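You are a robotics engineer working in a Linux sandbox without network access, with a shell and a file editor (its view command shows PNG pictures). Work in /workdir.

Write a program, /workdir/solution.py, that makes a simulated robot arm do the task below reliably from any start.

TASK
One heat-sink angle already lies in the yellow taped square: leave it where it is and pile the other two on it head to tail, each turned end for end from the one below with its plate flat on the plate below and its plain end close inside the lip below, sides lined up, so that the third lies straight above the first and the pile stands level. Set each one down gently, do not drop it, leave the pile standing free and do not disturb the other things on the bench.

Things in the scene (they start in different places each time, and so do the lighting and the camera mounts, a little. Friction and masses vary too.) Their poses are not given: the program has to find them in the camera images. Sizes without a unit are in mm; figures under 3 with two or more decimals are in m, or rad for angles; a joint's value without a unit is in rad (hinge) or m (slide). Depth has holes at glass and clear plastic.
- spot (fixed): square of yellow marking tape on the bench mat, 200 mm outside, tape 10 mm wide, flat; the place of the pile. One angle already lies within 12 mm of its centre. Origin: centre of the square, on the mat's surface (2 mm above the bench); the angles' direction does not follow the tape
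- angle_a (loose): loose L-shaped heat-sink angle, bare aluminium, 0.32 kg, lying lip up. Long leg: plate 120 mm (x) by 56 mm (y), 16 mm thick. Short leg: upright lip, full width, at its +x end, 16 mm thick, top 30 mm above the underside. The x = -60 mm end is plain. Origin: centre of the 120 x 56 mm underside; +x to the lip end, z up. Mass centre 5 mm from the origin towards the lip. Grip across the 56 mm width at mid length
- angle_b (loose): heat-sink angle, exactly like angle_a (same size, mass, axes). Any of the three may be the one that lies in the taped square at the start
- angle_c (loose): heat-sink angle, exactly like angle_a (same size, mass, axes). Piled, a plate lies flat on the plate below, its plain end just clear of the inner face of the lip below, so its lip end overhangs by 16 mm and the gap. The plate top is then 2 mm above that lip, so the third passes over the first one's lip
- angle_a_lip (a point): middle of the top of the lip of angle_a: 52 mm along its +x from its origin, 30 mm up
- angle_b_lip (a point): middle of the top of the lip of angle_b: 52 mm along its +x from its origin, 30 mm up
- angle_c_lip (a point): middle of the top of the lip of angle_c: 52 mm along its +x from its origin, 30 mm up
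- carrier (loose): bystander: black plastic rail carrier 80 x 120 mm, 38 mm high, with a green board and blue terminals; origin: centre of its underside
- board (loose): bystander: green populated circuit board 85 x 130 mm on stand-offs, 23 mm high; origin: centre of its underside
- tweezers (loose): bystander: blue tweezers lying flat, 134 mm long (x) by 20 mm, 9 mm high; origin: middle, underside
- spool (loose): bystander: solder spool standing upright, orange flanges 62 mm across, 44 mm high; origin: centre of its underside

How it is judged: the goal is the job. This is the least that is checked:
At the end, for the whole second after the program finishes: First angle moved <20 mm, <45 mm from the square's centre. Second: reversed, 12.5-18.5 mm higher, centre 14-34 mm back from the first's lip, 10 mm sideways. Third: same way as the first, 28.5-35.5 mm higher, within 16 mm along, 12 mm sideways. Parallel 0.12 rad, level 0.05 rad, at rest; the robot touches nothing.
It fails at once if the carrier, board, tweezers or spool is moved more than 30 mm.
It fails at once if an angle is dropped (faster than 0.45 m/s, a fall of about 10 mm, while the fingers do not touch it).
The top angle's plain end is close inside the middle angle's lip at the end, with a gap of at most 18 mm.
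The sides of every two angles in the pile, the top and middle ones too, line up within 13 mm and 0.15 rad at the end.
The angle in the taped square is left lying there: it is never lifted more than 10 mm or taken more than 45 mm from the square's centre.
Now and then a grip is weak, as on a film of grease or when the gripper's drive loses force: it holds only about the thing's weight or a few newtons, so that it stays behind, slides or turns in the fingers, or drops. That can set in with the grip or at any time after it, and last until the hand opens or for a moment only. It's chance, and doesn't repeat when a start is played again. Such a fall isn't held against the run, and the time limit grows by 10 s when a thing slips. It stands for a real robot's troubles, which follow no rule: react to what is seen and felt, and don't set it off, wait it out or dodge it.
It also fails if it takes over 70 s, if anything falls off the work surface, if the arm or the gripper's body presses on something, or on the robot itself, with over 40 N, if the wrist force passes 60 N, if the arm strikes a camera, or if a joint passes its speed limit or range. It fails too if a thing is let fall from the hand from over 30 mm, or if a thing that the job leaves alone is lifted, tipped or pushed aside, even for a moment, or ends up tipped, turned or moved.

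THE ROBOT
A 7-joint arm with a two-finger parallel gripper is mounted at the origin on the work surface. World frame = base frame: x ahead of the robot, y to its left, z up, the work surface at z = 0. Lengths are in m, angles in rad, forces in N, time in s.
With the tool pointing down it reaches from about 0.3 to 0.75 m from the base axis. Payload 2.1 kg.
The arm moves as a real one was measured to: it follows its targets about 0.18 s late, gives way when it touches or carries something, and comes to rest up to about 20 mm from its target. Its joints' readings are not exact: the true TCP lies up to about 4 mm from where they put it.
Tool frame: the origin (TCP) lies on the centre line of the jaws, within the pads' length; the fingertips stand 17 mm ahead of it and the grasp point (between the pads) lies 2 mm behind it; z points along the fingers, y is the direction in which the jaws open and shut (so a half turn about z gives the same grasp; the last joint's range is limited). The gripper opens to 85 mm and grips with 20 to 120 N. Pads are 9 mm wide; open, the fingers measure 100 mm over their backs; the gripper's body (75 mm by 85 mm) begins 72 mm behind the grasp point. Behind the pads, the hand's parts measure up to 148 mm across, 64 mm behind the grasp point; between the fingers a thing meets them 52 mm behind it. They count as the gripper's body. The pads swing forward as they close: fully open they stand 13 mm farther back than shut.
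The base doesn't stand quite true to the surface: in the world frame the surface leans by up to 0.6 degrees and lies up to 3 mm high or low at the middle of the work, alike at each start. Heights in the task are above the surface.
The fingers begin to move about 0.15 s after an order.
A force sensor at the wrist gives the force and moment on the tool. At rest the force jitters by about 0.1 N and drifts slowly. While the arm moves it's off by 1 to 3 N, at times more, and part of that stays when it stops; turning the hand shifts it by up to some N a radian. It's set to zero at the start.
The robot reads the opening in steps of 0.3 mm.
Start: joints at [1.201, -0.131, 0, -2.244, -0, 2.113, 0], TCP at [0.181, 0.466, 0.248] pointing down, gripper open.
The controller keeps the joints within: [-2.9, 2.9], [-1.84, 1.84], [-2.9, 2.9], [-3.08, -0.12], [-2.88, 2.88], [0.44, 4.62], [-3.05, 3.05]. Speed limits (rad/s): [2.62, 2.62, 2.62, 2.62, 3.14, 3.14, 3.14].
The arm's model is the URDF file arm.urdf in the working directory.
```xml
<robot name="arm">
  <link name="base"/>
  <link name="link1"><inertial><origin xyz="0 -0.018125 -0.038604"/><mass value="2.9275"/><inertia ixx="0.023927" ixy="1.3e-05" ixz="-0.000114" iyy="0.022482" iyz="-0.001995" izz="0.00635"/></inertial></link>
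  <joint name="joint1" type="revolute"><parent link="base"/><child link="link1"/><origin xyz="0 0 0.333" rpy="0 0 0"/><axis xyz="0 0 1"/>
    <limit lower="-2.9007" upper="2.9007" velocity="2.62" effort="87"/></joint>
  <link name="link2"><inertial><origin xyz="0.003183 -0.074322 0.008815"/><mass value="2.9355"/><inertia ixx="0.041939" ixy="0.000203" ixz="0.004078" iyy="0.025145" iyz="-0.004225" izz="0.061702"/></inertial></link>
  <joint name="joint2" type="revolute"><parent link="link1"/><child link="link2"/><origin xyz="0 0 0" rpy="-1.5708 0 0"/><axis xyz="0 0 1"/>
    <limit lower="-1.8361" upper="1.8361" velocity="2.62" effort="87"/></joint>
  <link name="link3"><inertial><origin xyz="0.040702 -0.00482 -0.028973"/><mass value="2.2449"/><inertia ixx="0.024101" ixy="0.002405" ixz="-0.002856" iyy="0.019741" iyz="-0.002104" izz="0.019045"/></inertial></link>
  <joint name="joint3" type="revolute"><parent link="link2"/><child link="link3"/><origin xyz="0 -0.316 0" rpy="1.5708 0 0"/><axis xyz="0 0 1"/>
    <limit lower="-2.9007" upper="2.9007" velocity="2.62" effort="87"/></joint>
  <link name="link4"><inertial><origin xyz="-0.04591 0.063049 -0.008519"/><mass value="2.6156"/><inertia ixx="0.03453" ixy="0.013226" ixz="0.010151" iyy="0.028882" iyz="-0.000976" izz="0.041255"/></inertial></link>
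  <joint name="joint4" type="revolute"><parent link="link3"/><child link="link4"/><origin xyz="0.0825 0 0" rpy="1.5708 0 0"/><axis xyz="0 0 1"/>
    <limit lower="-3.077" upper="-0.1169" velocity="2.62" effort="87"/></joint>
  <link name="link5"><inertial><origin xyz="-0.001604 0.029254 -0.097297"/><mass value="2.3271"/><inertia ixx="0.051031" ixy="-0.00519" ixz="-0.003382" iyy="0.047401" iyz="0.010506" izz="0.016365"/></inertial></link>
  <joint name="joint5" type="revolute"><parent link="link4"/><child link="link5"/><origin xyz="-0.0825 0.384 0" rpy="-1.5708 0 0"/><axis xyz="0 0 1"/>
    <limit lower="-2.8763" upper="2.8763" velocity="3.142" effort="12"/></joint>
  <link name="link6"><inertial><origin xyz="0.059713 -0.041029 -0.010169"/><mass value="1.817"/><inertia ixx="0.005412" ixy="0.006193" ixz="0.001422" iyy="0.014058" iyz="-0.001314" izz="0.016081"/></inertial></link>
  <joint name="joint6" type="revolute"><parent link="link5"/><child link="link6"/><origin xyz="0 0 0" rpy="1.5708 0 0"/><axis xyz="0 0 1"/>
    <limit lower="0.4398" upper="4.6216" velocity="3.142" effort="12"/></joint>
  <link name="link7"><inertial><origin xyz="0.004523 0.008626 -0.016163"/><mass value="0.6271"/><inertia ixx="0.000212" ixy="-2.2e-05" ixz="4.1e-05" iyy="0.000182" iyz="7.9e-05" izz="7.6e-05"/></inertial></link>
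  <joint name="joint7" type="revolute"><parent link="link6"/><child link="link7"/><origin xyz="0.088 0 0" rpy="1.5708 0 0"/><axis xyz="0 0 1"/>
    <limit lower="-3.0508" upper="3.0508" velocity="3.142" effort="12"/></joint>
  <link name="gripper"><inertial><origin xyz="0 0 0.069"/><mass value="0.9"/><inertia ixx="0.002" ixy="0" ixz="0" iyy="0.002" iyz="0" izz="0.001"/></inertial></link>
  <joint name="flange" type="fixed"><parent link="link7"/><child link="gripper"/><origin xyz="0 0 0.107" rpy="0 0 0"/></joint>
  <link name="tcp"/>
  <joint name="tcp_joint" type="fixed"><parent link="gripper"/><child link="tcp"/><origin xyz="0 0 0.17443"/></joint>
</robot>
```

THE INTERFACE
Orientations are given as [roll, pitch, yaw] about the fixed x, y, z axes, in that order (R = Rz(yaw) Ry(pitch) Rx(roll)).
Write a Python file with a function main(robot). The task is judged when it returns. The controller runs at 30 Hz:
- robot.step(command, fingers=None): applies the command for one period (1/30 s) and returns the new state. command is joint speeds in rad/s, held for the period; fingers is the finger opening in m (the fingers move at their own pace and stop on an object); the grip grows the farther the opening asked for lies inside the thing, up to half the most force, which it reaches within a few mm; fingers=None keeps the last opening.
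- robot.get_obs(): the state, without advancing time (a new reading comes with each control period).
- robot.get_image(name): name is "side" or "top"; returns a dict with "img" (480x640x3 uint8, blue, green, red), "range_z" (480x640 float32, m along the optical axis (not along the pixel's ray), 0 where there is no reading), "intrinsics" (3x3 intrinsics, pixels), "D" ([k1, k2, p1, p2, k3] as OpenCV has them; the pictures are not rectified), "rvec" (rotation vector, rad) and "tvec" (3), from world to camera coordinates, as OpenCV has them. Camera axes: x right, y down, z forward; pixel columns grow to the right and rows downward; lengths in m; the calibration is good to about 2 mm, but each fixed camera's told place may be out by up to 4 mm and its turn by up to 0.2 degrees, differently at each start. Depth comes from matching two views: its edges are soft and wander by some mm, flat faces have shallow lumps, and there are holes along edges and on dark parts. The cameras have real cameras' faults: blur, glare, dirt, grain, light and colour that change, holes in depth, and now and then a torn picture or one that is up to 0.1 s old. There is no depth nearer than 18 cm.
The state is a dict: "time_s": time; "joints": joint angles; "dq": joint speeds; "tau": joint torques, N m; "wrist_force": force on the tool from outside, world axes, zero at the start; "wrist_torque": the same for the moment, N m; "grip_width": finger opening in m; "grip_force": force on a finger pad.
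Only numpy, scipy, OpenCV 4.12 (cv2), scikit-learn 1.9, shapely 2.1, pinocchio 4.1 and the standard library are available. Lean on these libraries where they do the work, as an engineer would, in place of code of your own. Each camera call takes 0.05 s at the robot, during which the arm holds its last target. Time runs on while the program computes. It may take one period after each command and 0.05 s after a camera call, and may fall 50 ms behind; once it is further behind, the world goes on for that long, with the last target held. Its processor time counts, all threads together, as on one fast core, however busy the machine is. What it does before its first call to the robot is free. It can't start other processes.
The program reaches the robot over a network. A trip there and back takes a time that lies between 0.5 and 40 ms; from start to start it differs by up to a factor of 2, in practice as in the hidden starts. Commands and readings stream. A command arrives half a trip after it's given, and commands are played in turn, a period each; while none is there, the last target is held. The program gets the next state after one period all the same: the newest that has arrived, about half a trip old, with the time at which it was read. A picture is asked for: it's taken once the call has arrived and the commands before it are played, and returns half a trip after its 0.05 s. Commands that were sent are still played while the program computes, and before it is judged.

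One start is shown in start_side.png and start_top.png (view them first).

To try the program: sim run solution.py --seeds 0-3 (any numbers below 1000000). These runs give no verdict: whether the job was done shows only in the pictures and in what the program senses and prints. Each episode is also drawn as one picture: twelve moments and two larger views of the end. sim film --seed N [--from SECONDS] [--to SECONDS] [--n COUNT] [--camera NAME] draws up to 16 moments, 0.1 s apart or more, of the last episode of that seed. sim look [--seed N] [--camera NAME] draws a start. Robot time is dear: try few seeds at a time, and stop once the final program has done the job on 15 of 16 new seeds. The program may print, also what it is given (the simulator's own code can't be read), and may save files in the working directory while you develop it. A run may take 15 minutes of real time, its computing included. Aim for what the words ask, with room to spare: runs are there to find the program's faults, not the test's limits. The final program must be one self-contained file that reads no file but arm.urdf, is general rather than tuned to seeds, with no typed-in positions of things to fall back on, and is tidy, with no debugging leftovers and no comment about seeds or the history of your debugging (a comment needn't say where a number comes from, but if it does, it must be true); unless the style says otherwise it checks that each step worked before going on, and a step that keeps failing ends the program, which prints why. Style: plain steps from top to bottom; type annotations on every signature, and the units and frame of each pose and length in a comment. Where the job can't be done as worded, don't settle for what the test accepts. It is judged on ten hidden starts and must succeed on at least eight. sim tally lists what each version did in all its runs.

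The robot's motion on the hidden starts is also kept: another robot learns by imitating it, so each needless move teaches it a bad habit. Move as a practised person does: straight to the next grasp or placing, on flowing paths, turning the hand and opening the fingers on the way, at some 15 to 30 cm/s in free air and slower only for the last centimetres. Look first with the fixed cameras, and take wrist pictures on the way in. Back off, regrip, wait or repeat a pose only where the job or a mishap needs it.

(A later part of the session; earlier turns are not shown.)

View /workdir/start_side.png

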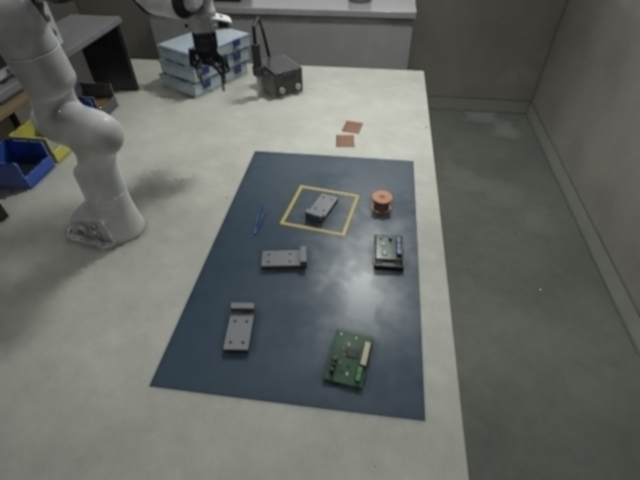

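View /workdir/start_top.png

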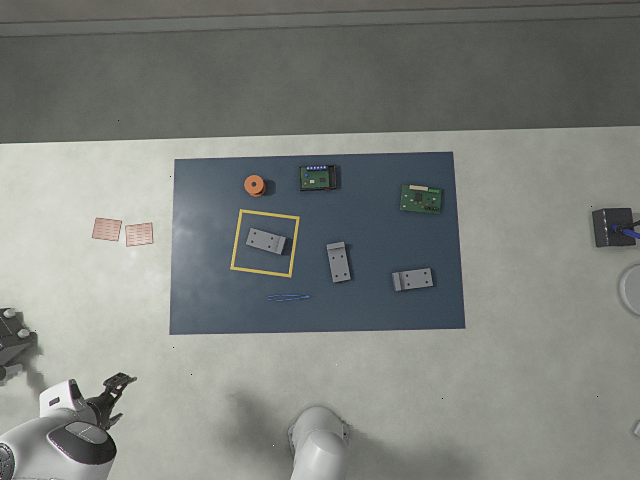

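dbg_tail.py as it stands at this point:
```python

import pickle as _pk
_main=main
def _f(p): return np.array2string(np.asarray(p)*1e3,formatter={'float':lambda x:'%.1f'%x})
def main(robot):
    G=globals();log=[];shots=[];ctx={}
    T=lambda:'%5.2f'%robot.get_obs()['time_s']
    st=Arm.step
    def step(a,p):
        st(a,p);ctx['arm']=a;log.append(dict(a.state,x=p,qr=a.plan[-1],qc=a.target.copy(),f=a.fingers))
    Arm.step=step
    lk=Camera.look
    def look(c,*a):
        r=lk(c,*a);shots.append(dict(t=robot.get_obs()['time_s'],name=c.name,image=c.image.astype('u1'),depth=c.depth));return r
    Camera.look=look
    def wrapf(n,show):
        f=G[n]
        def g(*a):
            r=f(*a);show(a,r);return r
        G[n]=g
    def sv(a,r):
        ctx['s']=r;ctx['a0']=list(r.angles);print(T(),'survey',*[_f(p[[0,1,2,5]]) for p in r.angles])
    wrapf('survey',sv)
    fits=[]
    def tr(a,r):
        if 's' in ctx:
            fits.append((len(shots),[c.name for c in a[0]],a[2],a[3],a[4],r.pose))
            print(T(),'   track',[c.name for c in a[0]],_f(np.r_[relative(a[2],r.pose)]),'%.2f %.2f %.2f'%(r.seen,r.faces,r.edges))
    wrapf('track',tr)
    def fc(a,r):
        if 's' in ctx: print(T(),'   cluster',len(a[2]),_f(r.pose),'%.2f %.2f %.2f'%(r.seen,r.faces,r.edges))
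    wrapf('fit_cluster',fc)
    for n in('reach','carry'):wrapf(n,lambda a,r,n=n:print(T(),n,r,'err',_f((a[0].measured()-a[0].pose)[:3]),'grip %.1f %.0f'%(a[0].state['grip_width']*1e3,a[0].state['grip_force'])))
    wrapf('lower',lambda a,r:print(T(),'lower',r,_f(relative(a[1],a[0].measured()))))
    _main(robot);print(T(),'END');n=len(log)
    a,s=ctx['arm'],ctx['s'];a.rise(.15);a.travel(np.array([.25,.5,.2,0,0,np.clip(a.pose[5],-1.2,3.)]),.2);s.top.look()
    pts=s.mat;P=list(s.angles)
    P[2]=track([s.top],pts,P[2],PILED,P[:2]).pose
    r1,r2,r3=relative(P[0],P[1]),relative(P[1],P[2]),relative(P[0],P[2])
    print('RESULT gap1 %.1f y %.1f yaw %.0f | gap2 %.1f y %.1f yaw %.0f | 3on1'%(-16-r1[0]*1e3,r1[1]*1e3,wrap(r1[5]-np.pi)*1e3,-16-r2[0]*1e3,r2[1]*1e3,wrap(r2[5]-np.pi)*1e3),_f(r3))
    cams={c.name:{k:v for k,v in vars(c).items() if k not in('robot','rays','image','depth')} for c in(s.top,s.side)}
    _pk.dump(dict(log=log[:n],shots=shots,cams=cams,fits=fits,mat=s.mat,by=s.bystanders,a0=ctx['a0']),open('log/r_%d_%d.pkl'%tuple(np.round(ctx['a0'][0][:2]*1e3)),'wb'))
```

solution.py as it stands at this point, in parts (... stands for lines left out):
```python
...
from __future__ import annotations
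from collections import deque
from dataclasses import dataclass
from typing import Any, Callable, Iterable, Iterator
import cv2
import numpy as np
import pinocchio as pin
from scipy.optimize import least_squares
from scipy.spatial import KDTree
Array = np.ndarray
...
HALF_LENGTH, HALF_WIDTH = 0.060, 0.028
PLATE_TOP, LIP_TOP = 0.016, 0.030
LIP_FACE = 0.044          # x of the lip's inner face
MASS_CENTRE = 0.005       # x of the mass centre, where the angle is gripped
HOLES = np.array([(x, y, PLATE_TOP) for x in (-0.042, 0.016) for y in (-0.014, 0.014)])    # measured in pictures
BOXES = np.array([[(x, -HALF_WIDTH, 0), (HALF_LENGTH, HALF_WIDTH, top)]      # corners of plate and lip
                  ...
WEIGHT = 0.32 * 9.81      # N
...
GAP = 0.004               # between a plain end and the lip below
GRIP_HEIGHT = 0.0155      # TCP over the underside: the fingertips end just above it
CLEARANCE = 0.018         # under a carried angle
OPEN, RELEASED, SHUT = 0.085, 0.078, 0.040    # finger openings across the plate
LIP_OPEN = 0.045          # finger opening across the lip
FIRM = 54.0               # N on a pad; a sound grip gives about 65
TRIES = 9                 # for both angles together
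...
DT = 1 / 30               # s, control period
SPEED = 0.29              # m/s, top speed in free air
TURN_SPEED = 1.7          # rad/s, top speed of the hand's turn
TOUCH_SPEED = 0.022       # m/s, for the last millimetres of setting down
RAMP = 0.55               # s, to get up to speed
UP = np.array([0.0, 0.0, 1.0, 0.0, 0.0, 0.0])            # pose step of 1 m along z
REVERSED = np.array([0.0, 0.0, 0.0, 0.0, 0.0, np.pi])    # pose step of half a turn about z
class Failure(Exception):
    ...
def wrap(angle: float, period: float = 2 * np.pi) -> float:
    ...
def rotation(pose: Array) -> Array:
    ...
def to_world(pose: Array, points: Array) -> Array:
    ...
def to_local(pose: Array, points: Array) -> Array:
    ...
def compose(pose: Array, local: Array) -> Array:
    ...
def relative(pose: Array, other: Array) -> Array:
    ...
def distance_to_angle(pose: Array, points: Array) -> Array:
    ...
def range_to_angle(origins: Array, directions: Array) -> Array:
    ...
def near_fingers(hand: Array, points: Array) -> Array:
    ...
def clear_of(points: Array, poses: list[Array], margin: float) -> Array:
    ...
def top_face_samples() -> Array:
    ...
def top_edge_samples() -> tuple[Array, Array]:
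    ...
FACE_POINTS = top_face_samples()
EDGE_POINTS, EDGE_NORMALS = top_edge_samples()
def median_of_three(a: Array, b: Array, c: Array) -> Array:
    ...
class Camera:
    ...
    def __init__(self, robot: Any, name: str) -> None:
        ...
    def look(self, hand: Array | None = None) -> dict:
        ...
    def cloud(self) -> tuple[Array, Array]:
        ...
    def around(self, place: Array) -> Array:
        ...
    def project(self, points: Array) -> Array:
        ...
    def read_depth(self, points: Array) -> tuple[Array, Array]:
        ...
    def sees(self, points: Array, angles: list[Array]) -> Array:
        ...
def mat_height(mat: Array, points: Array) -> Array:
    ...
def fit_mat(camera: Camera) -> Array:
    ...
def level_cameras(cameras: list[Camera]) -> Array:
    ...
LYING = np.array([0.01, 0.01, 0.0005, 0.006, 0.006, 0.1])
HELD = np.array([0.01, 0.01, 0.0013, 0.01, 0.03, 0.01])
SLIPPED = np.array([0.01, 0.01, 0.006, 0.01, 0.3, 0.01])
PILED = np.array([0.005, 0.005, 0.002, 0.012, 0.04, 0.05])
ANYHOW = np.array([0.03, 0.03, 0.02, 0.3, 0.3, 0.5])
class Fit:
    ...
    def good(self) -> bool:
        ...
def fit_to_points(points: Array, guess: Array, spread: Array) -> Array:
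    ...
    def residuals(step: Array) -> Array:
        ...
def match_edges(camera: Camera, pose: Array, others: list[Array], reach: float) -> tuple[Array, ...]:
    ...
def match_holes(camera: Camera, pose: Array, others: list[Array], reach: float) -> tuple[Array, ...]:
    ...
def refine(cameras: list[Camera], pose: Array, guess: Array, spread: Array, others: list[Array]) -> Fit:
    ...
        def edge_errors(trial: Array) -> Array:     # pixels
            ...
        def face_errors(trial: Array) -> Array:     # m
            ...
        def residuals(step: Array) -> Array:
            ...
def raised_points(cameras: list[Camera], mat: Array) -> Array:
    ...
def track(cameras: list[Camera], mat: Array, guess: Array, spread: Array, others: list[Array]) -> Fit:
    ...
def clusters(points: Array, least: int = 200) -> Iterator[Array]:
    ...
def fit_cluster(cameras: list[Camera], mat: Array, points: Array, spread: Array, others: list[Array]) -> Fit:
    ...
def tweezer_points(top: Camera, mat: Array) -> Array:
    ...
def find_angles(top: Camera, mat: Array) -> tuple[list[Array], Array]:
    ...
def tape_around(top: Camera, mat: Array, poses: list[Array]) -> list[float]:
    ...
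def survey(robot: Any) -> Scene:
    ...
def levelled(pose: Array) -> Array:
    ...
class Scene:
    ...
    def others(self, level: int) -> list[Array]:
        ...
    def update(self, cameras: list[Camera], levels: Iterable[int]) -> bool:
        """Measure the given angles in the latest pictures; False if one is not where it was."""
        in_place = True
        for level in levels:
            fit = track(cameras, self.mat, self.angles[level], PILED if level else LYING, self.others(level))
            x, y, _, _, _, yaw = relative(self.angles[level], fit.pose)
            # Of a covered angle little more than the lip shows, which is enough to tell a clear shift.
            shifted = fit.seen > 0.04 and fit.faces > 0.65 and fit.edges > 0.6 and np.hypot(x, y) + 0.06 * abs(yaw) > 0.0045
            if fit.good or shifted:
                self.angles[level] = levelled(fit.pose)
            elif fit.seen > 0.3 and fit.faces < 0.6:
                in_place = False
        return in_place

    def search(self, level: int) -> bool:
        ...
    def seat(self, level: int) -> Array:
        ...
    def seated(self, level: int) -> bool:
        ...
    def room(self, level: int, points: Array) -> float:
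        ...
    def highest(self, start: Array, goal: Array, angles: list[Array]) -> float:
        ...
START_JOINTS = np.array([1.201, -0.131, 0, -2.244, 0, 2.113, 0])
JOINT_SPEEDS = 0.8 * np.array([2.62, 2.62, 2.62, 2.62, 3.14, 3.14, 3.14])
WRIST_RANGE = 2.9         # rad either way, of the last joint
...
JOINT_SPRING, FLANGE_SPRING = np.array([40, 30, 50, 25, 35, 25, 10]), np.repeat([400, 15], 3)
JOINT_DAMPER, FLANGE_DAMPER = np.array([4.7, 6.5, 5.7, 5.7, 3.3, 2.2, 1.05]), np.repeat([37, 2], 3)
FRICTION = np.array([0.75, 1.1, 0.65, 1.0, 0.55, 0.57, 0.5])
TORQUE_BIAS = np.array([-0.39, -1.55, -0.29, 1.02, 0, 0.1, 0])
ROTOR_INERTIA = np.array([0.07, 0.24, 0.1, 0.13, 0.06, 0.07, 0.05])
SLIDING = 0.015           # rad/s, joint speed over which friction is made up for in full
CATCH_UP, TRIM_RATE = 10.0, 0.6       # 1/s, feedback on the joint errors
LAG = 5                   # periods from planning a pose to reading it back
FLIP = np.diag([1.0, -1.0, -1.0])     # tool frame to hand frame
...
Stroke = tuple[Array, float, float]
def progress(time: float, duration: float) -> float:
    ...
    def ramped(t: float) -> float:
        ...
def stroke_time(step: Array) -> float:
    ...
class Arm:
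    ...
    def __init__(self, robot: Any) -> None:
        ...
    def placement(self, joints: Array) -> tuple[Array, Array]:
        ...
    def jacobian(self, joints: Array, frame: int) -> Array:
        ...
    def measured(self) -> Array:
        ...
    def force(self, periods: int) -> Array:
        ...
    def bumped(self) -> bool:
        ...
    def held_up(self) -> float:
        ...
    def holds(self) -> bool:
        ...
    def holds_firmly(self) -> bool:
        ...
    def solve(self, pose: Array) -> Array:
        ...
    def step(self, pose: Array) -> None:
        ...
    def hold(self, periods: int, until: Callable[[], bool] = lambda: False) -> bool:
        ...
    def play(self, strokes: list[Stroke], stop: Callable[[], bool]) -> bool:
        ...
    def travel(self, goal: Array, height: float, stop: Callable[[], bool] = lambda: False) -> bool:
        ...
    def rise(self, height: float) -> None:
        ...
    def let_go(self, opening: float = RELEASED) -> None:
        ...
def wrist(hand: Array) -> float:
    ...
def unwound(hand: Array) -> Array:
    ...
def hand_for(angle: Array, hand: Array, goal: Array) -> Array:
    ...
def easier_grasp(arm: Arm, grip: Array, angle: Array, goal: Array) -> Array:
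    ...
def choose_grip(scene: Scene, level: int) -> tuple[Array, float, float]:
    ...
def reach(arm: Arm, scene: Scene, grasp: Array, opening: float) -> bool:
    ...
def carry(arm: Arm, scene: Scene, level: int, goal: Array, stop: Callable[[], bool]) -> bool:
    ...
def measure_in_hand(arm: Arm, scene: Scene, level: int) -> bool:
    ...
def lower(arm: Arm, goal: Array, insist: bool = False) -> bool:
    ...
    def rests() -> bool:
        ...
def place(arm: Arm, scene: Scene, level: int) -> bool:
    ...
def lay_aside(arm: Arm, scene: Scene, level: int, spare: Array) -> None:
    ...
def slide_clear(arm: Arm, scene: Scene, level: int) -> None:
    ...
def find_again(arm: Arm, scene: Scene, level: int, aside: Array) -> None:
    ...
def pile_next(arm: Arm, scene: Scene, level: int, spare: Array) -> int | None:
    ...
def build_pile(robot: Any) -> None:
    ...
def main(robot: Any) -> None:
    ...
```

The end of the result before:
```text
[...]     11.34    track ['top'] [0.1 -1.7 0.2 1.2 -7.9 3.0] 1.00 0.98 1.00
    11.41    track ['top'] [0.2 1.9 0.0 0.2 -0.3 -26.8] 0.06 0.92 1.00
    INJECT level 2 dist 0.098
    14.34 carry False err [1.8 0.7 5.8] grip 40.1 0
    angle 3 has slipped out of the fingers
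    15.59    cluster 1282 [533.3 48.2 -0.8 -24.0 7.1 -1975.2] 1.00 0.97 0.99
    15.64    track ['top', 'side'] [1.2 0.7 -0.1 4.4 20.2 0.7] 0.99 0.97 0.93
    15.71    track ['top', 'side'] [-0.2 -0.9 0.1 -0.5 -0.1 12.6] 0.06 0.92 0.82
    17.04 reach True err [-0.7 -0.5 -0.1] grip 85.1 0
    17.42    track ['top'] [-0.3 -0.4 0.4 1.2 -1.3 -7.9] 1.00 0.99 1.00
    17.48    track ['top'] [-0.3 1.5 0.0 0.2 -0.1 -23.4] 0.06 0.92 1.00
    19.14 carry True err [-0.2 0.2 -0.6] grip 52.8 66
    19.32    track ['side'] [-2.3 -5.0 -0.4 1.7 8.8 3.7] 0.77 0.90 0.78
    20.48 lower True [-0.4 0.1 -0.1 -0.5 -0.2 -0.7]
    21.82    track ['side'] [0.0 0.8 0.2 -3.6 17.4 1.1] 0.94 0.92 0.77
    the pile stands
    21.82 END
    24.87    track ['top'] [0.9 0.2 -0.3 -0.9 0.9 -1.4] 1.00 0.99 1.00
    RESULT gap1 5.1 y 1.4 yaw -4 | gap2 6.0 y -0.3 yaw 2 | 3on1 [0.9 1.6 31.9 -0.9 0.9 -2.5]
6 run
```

```bash
cd /workdir; cp log/r_* keep/; sed -i 's/def g(\*a):/def g(*a,**k):/; s/r=f(\*a);show/r=f(*a,**k);show/' dbg_tail.py; sed -i 's/abs(yaw) > 0.0045/abs(yaw) > 0.005/' solution.py
cat > force_slide.py <<'E'
_cg=choose_grip;_fs=[0]
def choose_grip(scene,level):
    g,o,r=_cg(scene,level);print('   grip %.3f %.3f room %.4f'%(g[0],o,r))
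    if _inj['done'] and not _fs[0] and scene.angles[level][2]<.01:_fs[0]=1;r=0
    return g,o,r
E
(cat solution.py; echo "DIST=(.09,.14);TICKS=6;WIDTH=.062"; cat inject.py force_slide.py dbg_tail.py) > dbg.py; sim run dbg.py --seeds 6,17,25 | grep -v -e drawn -e "track \['top"
cat > offcentre.py <<'E'
_cg=choose_grip
def choose_grip(scene,level):
    g,o,r=_cg(scene,level)
    if not _inj['done']:g[0]+=.008
    return g,o,r
E
(cat solution.py; echo "DIST=(.10,.25);TICKS=9;WIDTH=.0558"; cat inject.py offcentre.py dbg_tail.py) > dbg2.py; sim run dbg2.py --seeds 27-29 | grep -v -e drawn -e "track \['top"
```

```text
seed 6: ran (36.4 s, 0.72 s of it while the program computed)
  peaks (forces smoothed over 0.04 s; joint_speed as a share of its limit): {'wrist_N': 12.68, 'joint_speed': 0.57}
  printed:
     0.65 survey [562.0 192.3 -0.5 199.3] [585.7 -72.6 1.4 1394.1] [452.5 -242.0 2.6 -1321.4]
       grip 0.005 0.085 room 0.0110
     3.95 reach True err [-0.9 -0.3 -0.2] grip 85.1 0
     4.82 carry False err [0.9 -0.5 1.9] grip 55.6 7
    angle 2 slips as it is lifted; gripping anew
     5.82 lower True [0.3 0.9 1.6 2.8 0.2 -3.1]
       grip 0.005 0.085 room 0.0110
    no room to grip angle 2; sliding it clear
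     8.35 reach True err [-1.8 0.2 -5.1] grip 52.3 66
    INJECT level 1 dist 0.124
    14.47    cluster 1433 [503.7 135.0 7.2 -321.5 10.3 3006.7] 1.00 0.98 0.97
       grip 0.005 0.085 room 0.0110
    17.31 reach True err [0.5 -0.2 0.5] grip 85.1 0
    18.21 carry False err [2.4 -0.8 1.3] grip 55.6 7
    angle 2 slips as it is lifted; gripping anew
    19.27 lower True [2.5 2.3 1.1 5.2 -6.2 2.9]
       grip 0.005 0.085 room 0.0110
    19.88 reach True err [-0.7 1.4 -0.7] grip 84.8 0
    21.57 carry True err [-0.8 1.2 -0.9] grip 52.8 64
    21.76    track ['side'] [1.0 -0.6 -0.3 0.7 6.0 -0.7] 0.56 0.97 0.97
    22.99 lower True [-0.5 0.9 -0.4 -0.0 0.7 -0.5]
       grip 0.005 0.085 room 0.0110
    26.09 reach True err [-0.9 -0.4 1.0] grip 85.1 0
    29.32 carry True err [0.3 0.8 -0.2] grip 52.8 66
    29.50    track ['side'] [0.0 -0.0 -1.3 6.0 -6.7 0.7] 0.56 0.97 0.82
    30.70 lower True [0.5 0.7 0.6 0.1 -0.8 1.1]
    32.05    track ['side'] [1.2 2.6 -1.1 5.3 2.0 6.7] 1.00 0.95 0.87
    the pile stands
    32.05 END
    RESULT gap1 4.1 y 0.8 yaw 5 | gap2 4.5 y -1.2 yaw -1 | 3on1 [0.3 2.1 32.4 -1.7 5.2 3.4]
seed 17: ran (31.55 s, 0.79 s of it while the program computed)
  peaks (forces smoothed over 0.04 s; joint_speed as a share of its limit): {'wrist_N': 10.22, 'joint_speed': 0.69}
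  printed:
     0.59 survey [577.0 173.9 -0.3 -1494.9] [588.4 -77.3 1.3 -325.2] [457.0 -237.6 2.4 1585.5]
       grip 0.005 0.085 room 0.0110
     3.92 reach True err [-0.5 -0.3 0.1] grip 85.1 0
     6.62 carry True err [-0.3 0.1 -0.7] grip 52.8 67
     6.80    track ['side'] [10.3 5.5 -0.2 -0.2 -17.3 0.2] 0.91 0.95 0.89
     8.03 lower True [0.1 0.0 -0.5 -0.2 -0.1 1.4]
       grip 0.005 0.085 room 0.0110
    11.13 reach True err [-0.9 -0.2 1.1] grip 85.1 0
    INJECT level 2 dist 0.131
    14.30 carry False err [1.9 0.7 5.0] grip 40.1 0
    angle 3 has slipped out of the fingers
    15.57    cluster 694 [529.7 88.0 1.5 -28.9 220.9 2043.3] 1.00 0.83 0.90
       grip -0.025 0.085 room 0.0110
    no room to grip angle 3; sliding it clear
    17.52 reach True err [0.0 0.6 1.2] grip 45.0 2
    20.50    cluster 1197 [525.7 76.5 0.3 8.6 2.4 -677.8] 1.00 0.95 0.96
       grip 0.020 0.072 room 0.0110
    22.19 reach True err [-0.5 -0.5 0.3] grip 72.1 0
    24.32 carry True err [-0.3 0.3 -0.2] grip 52.8 65
    24.50    track ['side'] [3.6 -4.7 -0.6 1.0 -7.6 -3.6] 0.88 0.92 0.91
    25.70 lower True [0.5 0.7 0.2 0.4 0.2 0.7]
    27.04    track ['side'] [0.2 0.7 -0.6 0.2 -15.7 2.4] 0.94 0.92 0.82
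    the pile stands
    27.04 END
    RESULT gap1 2.3 y -0.0 yaw 7 | gap2 3.6 y -0.4 yaw -19 | 3on1 [1.4 0.5 31.8 1.5 -1.8 -11.4]
seed 25: stopped at 70.00 s: out of time (70.0 s, 1.18 s of it while the program computed)
  peaks (forces smoothed over 0.04 s; joint_speed as a share of its limit): {'wrist_N': 15.67, 'joint_speed': 0.67}
  printed:
     0.63 survey [506.7 156.9 -1.0 33.8] [522.7 -64.9 0.5 1707.7] [488.5 -253.6 1.3 -1277.7]
       grip 0.005 0.085 room 0.0110
     3.77 reach True err [-1.2 -0.2 0.4] grip 85.1 0
     6.17 carry True err [-0.4 0.4 -0.3] grip 52.8 67
     6.35    track ['side'] [-0.6 -1.9 -0.1 -3.3 2.7 1.0] 0.53 0.94 0.53
     7.55 lower True [-0.2 -0.7 0.1 0.0 0.0 -0.5]
       grip 0.005 0.085 room 0.0110
    10.55 reach True err [-0.7 -0.3 0.6] grip 85.1 0
    INJECT level 2 dist 0.091
    13.48 carry False err [1.9 1.3 4.8] grip 40.1 0
    angle 3 has slipped out of the fingers
    14.76    cluster 1319 [508.9 72.5 7.7 -27.3 125.1 3057.5] 1.00 0.92 0.75
       grip 0.005 0.072 room 0.0110
    no room to grip angle 3; sliding it clear
    16.73 reach True err [-0.3 0.5 0.9] grip 45.0 0
    19.28    cluster 1142 [508.9 72.3 8.1 -25.3 123.9 3059.9] 1.00 0.94 0.75
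       grip 0.005 0.072 room 0.0110
    21.27 reach True err [-0.1 0.2 0.2] grip 72.1 0
    24.65 carry True err [0.3 -0.5 0.7] grip 52.8 65
    24.82    track ['side'] [-4.0 3.1 -1.6 4.8 32.2 0.3] 0.51 0.87 0.65
    25.62 lower False [2.0 0.8 9.9 1.2 -4.6 -3.4]
    the angle did not come down flat; trying a little farther from the lip
    26.62 carry True err [0.6 -0.9 0.1] grip 52.8 65
    26.81    track ['side'] [-0.0 3.5 -0.1 5.4 32.5 0.8] 0.51 0.88 0.69
    27.61 lower False [1.1 0.6 9.5 0.7 -2.3 -1.8]
    the angle did not come down flat; trying a little farther from the lip
    28.61 carry True err [0.3 -1.0 0.3] grip 52.8 65
    28.79    track ['side'] [0.7 3.3 -0.2 4.7 39.9 0.9] 0.51 0.87 0.62
    29.59 lower False [0.9 0.6 9.4 0.5 -1.4 -1.4]
    the angle did not come down flat; trying a little farther from the lip
    angle 3 sits badly in the fingers; laying it down
    32.36 carry True err [-0.6 -0.3 0.3] grip 52.8 65
    34.49 lower True [1.4 0.6 6.3 4.4 -2.9 -1.6]
    36.10    cluster 1166 [487.3 -252.2 9.5 49.5 -115.9 1862.7] 1.00 0.93 0.74
       grip 0.005 0.085 room 0.0110
    39.00 reach True err [-1.4 0.2 -0.1] grip 85.1 0
    42.05 carry True err [0.8 1.2 0.6] grip 53.1 65
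    42.23    track ['side'] [-4.8 2.4 -0.1 3.5 19.1 3.2] 0.51 0.88 0.65
    43.00 lower False [1.6 1.0 10.5 0.6 -3.8 -2.0]
    the angle did not come down flat; trying a little farther from the lip
    44.00 carry True err [0.1 -0.2 0.4] grip 53.1 65
    44.18    track ['side'] [0.4 3.2 -0.6 5.5 12.8 1.4] 0.52 0.87 0.63
    44.98 lower False [1.6 0.9 10.2 0.8 -3.9 -1.2]
    the angle did not come down flat; trying a little farther from the lip
    45.98 carry True err [-0.1 -0.4 0.3] grip 53.1 65
    46.17    track ['side'] [-1.1 3.5 -0.1 5.1 23.8 1.5] 0.51 0.86 0.64
    46.97 lower False [1.2 0.6 10.1 0.6 -3.0 -0.8]
    the angle did not come down flat; trying a little farther from the lip
    angle 3 sits badly in the fingers; laying it down
    49.77 carry True err [-0.6 -0.2 0.4] grip 53.1 65
    51.87 lower False [4.4 4.0 9.9 15.1 -14.6 -0.3]
    53.39    cluster 1082 [492.8 -258.2 10.2 45.4 151.7 1875.7] 1.00 0.94 0.72
       grip 0.005 0.085 room 0.0110
    56.33 reach True err [-0.8 0.8 0.1] grip 85.1 0
    59.37 carry True err [0.5 0.4 0.6] grip 52.8 65
    59.55    track ['side'] [-3.4 2.8 -1.2 3.9 13.1 4.0] 0.50 0.84 0.62
    60.28 lower False [1.5 1.0 11.6 1.2 -4.2 -2.3]
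    the angle did not come down flat; trying a little farther from the lip
    61.25 carry True err [0.4 -0.6 0.1] grip 52.8 65
    61.43    track ['side'] [0.4 3.1 -0.3 4.1 19.7 2.1] 0.50 0.86 0.54
    62.20 lower False [1.1 0.8 10.9 0.7 -2.4 -1.4]
    the angle did not come down flat; trying a little farther from the lip
    63.20 carry True err [0.2 -0.7 0.3] grip 52.8 65
    63.38    track ['side'] [-0.6 2.9 -0.3 4.2 26.5 2.5] 0.50 0.87 0.65
    64.14 lower False [0.9 0.6 10.6 0.5 -1.5 -0.9]
    the angle did not come down flat; trying a little farther from the lip
    angle 3 sits badly in the fingers; laying it down
    66.94 carry True err [-0.6 -0.2 0.4] grip 52.8 65
    69.17 lower True [2.5 1.6 6.0 7.8 -6.1 -2.1]
3 run
seed 27: ran (27.22 s, 0.53 s of it while the program computed)
  peaks (forces smoothed over 0.04 s; joint_speed as a share of its limit): {'wrist_N': 8.56, 'joint_speed': 0.65}
  printed:
     0.62 survey [577.4 189.3 0.4 1277.6] [543.1 -26.1 2.4 -101.5] [545.6 -248.4 4.3 -1792.5]
     3.75 reach True err [-0.6 -0.4 0.1] grip 85.1 0
    INJECT level 1 dist 0.233
     4.62 carry False err [0.6 -0.3 -0.3] grip 55.8 4
    angle 2 slips as it is lifted; gripping anew
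     5.48 lower True [0.7 -0.2 1.3 0.1 -2.6 -0.2]
     6.12 reach True err [1.1 -0.7 -1.7] grip 85.1 0
     7.15 carry False err [0.6 -0.5 -0.0] grip 53.7 36
    angle 2 slips as it is lifted; gripping anew
     7.25 lower False [0.8 -0.5 25.9 0.0 -0.8 0.1]
     8.73    cluster 788 [542.4 -24.7 2.7 9.4 -15.2 -129.0] 1.00 0.99 0.91
     9.89 reach True err [-0.7 0.0 0.2] grip 85.1 0
    12.46 carry True err [-0.5 0.7 -0.4] grip 52.8 66
    12.64    track ['side'] [7.4 0.1 0.6 -0.4 -14.2 -3.1] 0.65 0.89 0.87
    13.78 lower True [-0.3 0.2 2.3 1.0 0.4 -0.3]
    16.81 reach True err [-0.7 -0.3 0.6] grip 85.1 0
    20.25 carry True err [-0.0 0.4 -0.4] grip 52.6 66
    20.43    track ['side'] [-3.7 0.7 -0.7 1.4 -9.9 3.8] 0.89 0.99 0.93
    21.60 lower True [0.3 -0.6 1.4 -0.9 -0.7 2.8]
    22.94    track ['side'] [1.7 0.2 0.0 1.9 24.3 9.0] 1.00 0.95 1.00
    the pile stands
    22.94 END
    RESULT gap1 2.6 y 1.0 yaw 9 | gap2 4.5 y 0.4 yaw 1 | 3on1 [2.0 0.8 31.6 -0.6 -2.2 10.7]
seed 28: ran (22.76 s, 0.34 s of it while the program computed)
  peaks (forces smoothed over 0.04 s; joint_speed as a share of its limit): {'wrist_N': 9.3, 'joint_speed': 0.69}
  printed:
     0.63 survey [576.2 239.0 -0.4 -101.7] [568.0 -32.4 1.2 -1341.7] [540.2 -304.6 3.2 1659.7]
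     3.83 reach True err [-1.1 -0.2 0.0] grip 85.1 0
    INJECT level 1 dist 0.109
     6.30 carry False err [0.6 0.8 -0.0] grip 52.8 65
     6.48    track ['side'] [7.0 -4.0 -0.6 -5.0 -7.9 1.3] 0.52 0.88 0.89
    felt a jolt on the way, but the grip holds; going on
     7.28 carry True err [0.4 1.3 0.0] grip 52.8 65
     7.46    track ['side'] [-0.2 0.1 0.6 -2.2 -14.9 -4.4] 0.56 0.93 1.00
     8.76 lower True [0.5 1.1 -0.4 1.9 -3.4 -1.9]
    12.22 reach True err [-1.4 0.1 -0.1] grip 85.1 0
    15.74 carry True err [0.7 0.7 0.2] grip 52.8 67
    15.93    track ['side'] [-7.8 1.1 0.1 0.9 13.1 -2.7] 0.48 0.92 1.00
    17.12 lower True [0.7 1.0 0.6 1.1 -2.1 -2.2]
    18.48    track ['side'] [0.9 0.3 0.9 7.6 -3.3 0.8] 1.00 0.98 0.60
    the pile stands
    18.48 END
    RESULT gap1 3.5 y 1.3 yaw -6 | gap2 4.3 y -0.1 yaw -1 | 3on1 [0.7 1.3 32.3 -2.1 -6.9 -6.8]
seed 29: ran (22.24 s, 0.36 s of it while the program computed)
  peaks (forces smoothed over 0.04 s; joint_speed as a share of its limit): {'wrist_N': 9.48, 'joint_speed': 0.7}
  printed:
     0.59 survey [497.5 198.2 -1.1 -1487.5] [512.6 -65.4 0.4 -216.3] [558.2 -249.2 1.5 1374.9]
     3.76 reach True err [-0.6 -0.4 0.5] grip 85.1 0
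    INJECT level 1 dist 0.137
     6.12 carry False err [0.2 0.4 -0.1] grip 52.8 65
     6.30    track ['side'] [1.8 3.1 0.6 3.7 -2.8 0.7] 0.89 0.96 0.89
    felt a jolt on the way, but the grip holds; going on
     7.20 carry True err [0.0 0.6 -0.3] grip 52.8 65
     7.38    track ['side'] [3.3 3.3 -1.3 -1.5 -16.3 -0.9] 0.99 0.96 1.00
     8.68 lower True [0.3 0.1 -1.4 -0.7 -0.3 0.8]
    11.91 reach True err [-1.1 -0.1 -0.0] grip 85.1 0
    15.26 carry True err [0.0 0.3 -0.0] grip 52.8 66
    15.44    track ['side'] [-4.7 -3.2 -0.2 -2.1 19.8 0.7] 0.90 0.92 0.80
    16.68 lower True [-0.5 0.7 -0.5 1.3 0.4 -3.1]
    18.02    track ['side'] [1.3 1.3 -0.7 1.2 -8.0 9.9] 0.94 0.88 0.91
    the pile stands
    18.02 END
    RESULT gap1 2.6 y 0.3 yaw 2 | gap2 4.8 y -0.8 yaw -7 | 3on1 [2.2 1.1 32.5 1.2 -14.2 -5.2]
3 run
```

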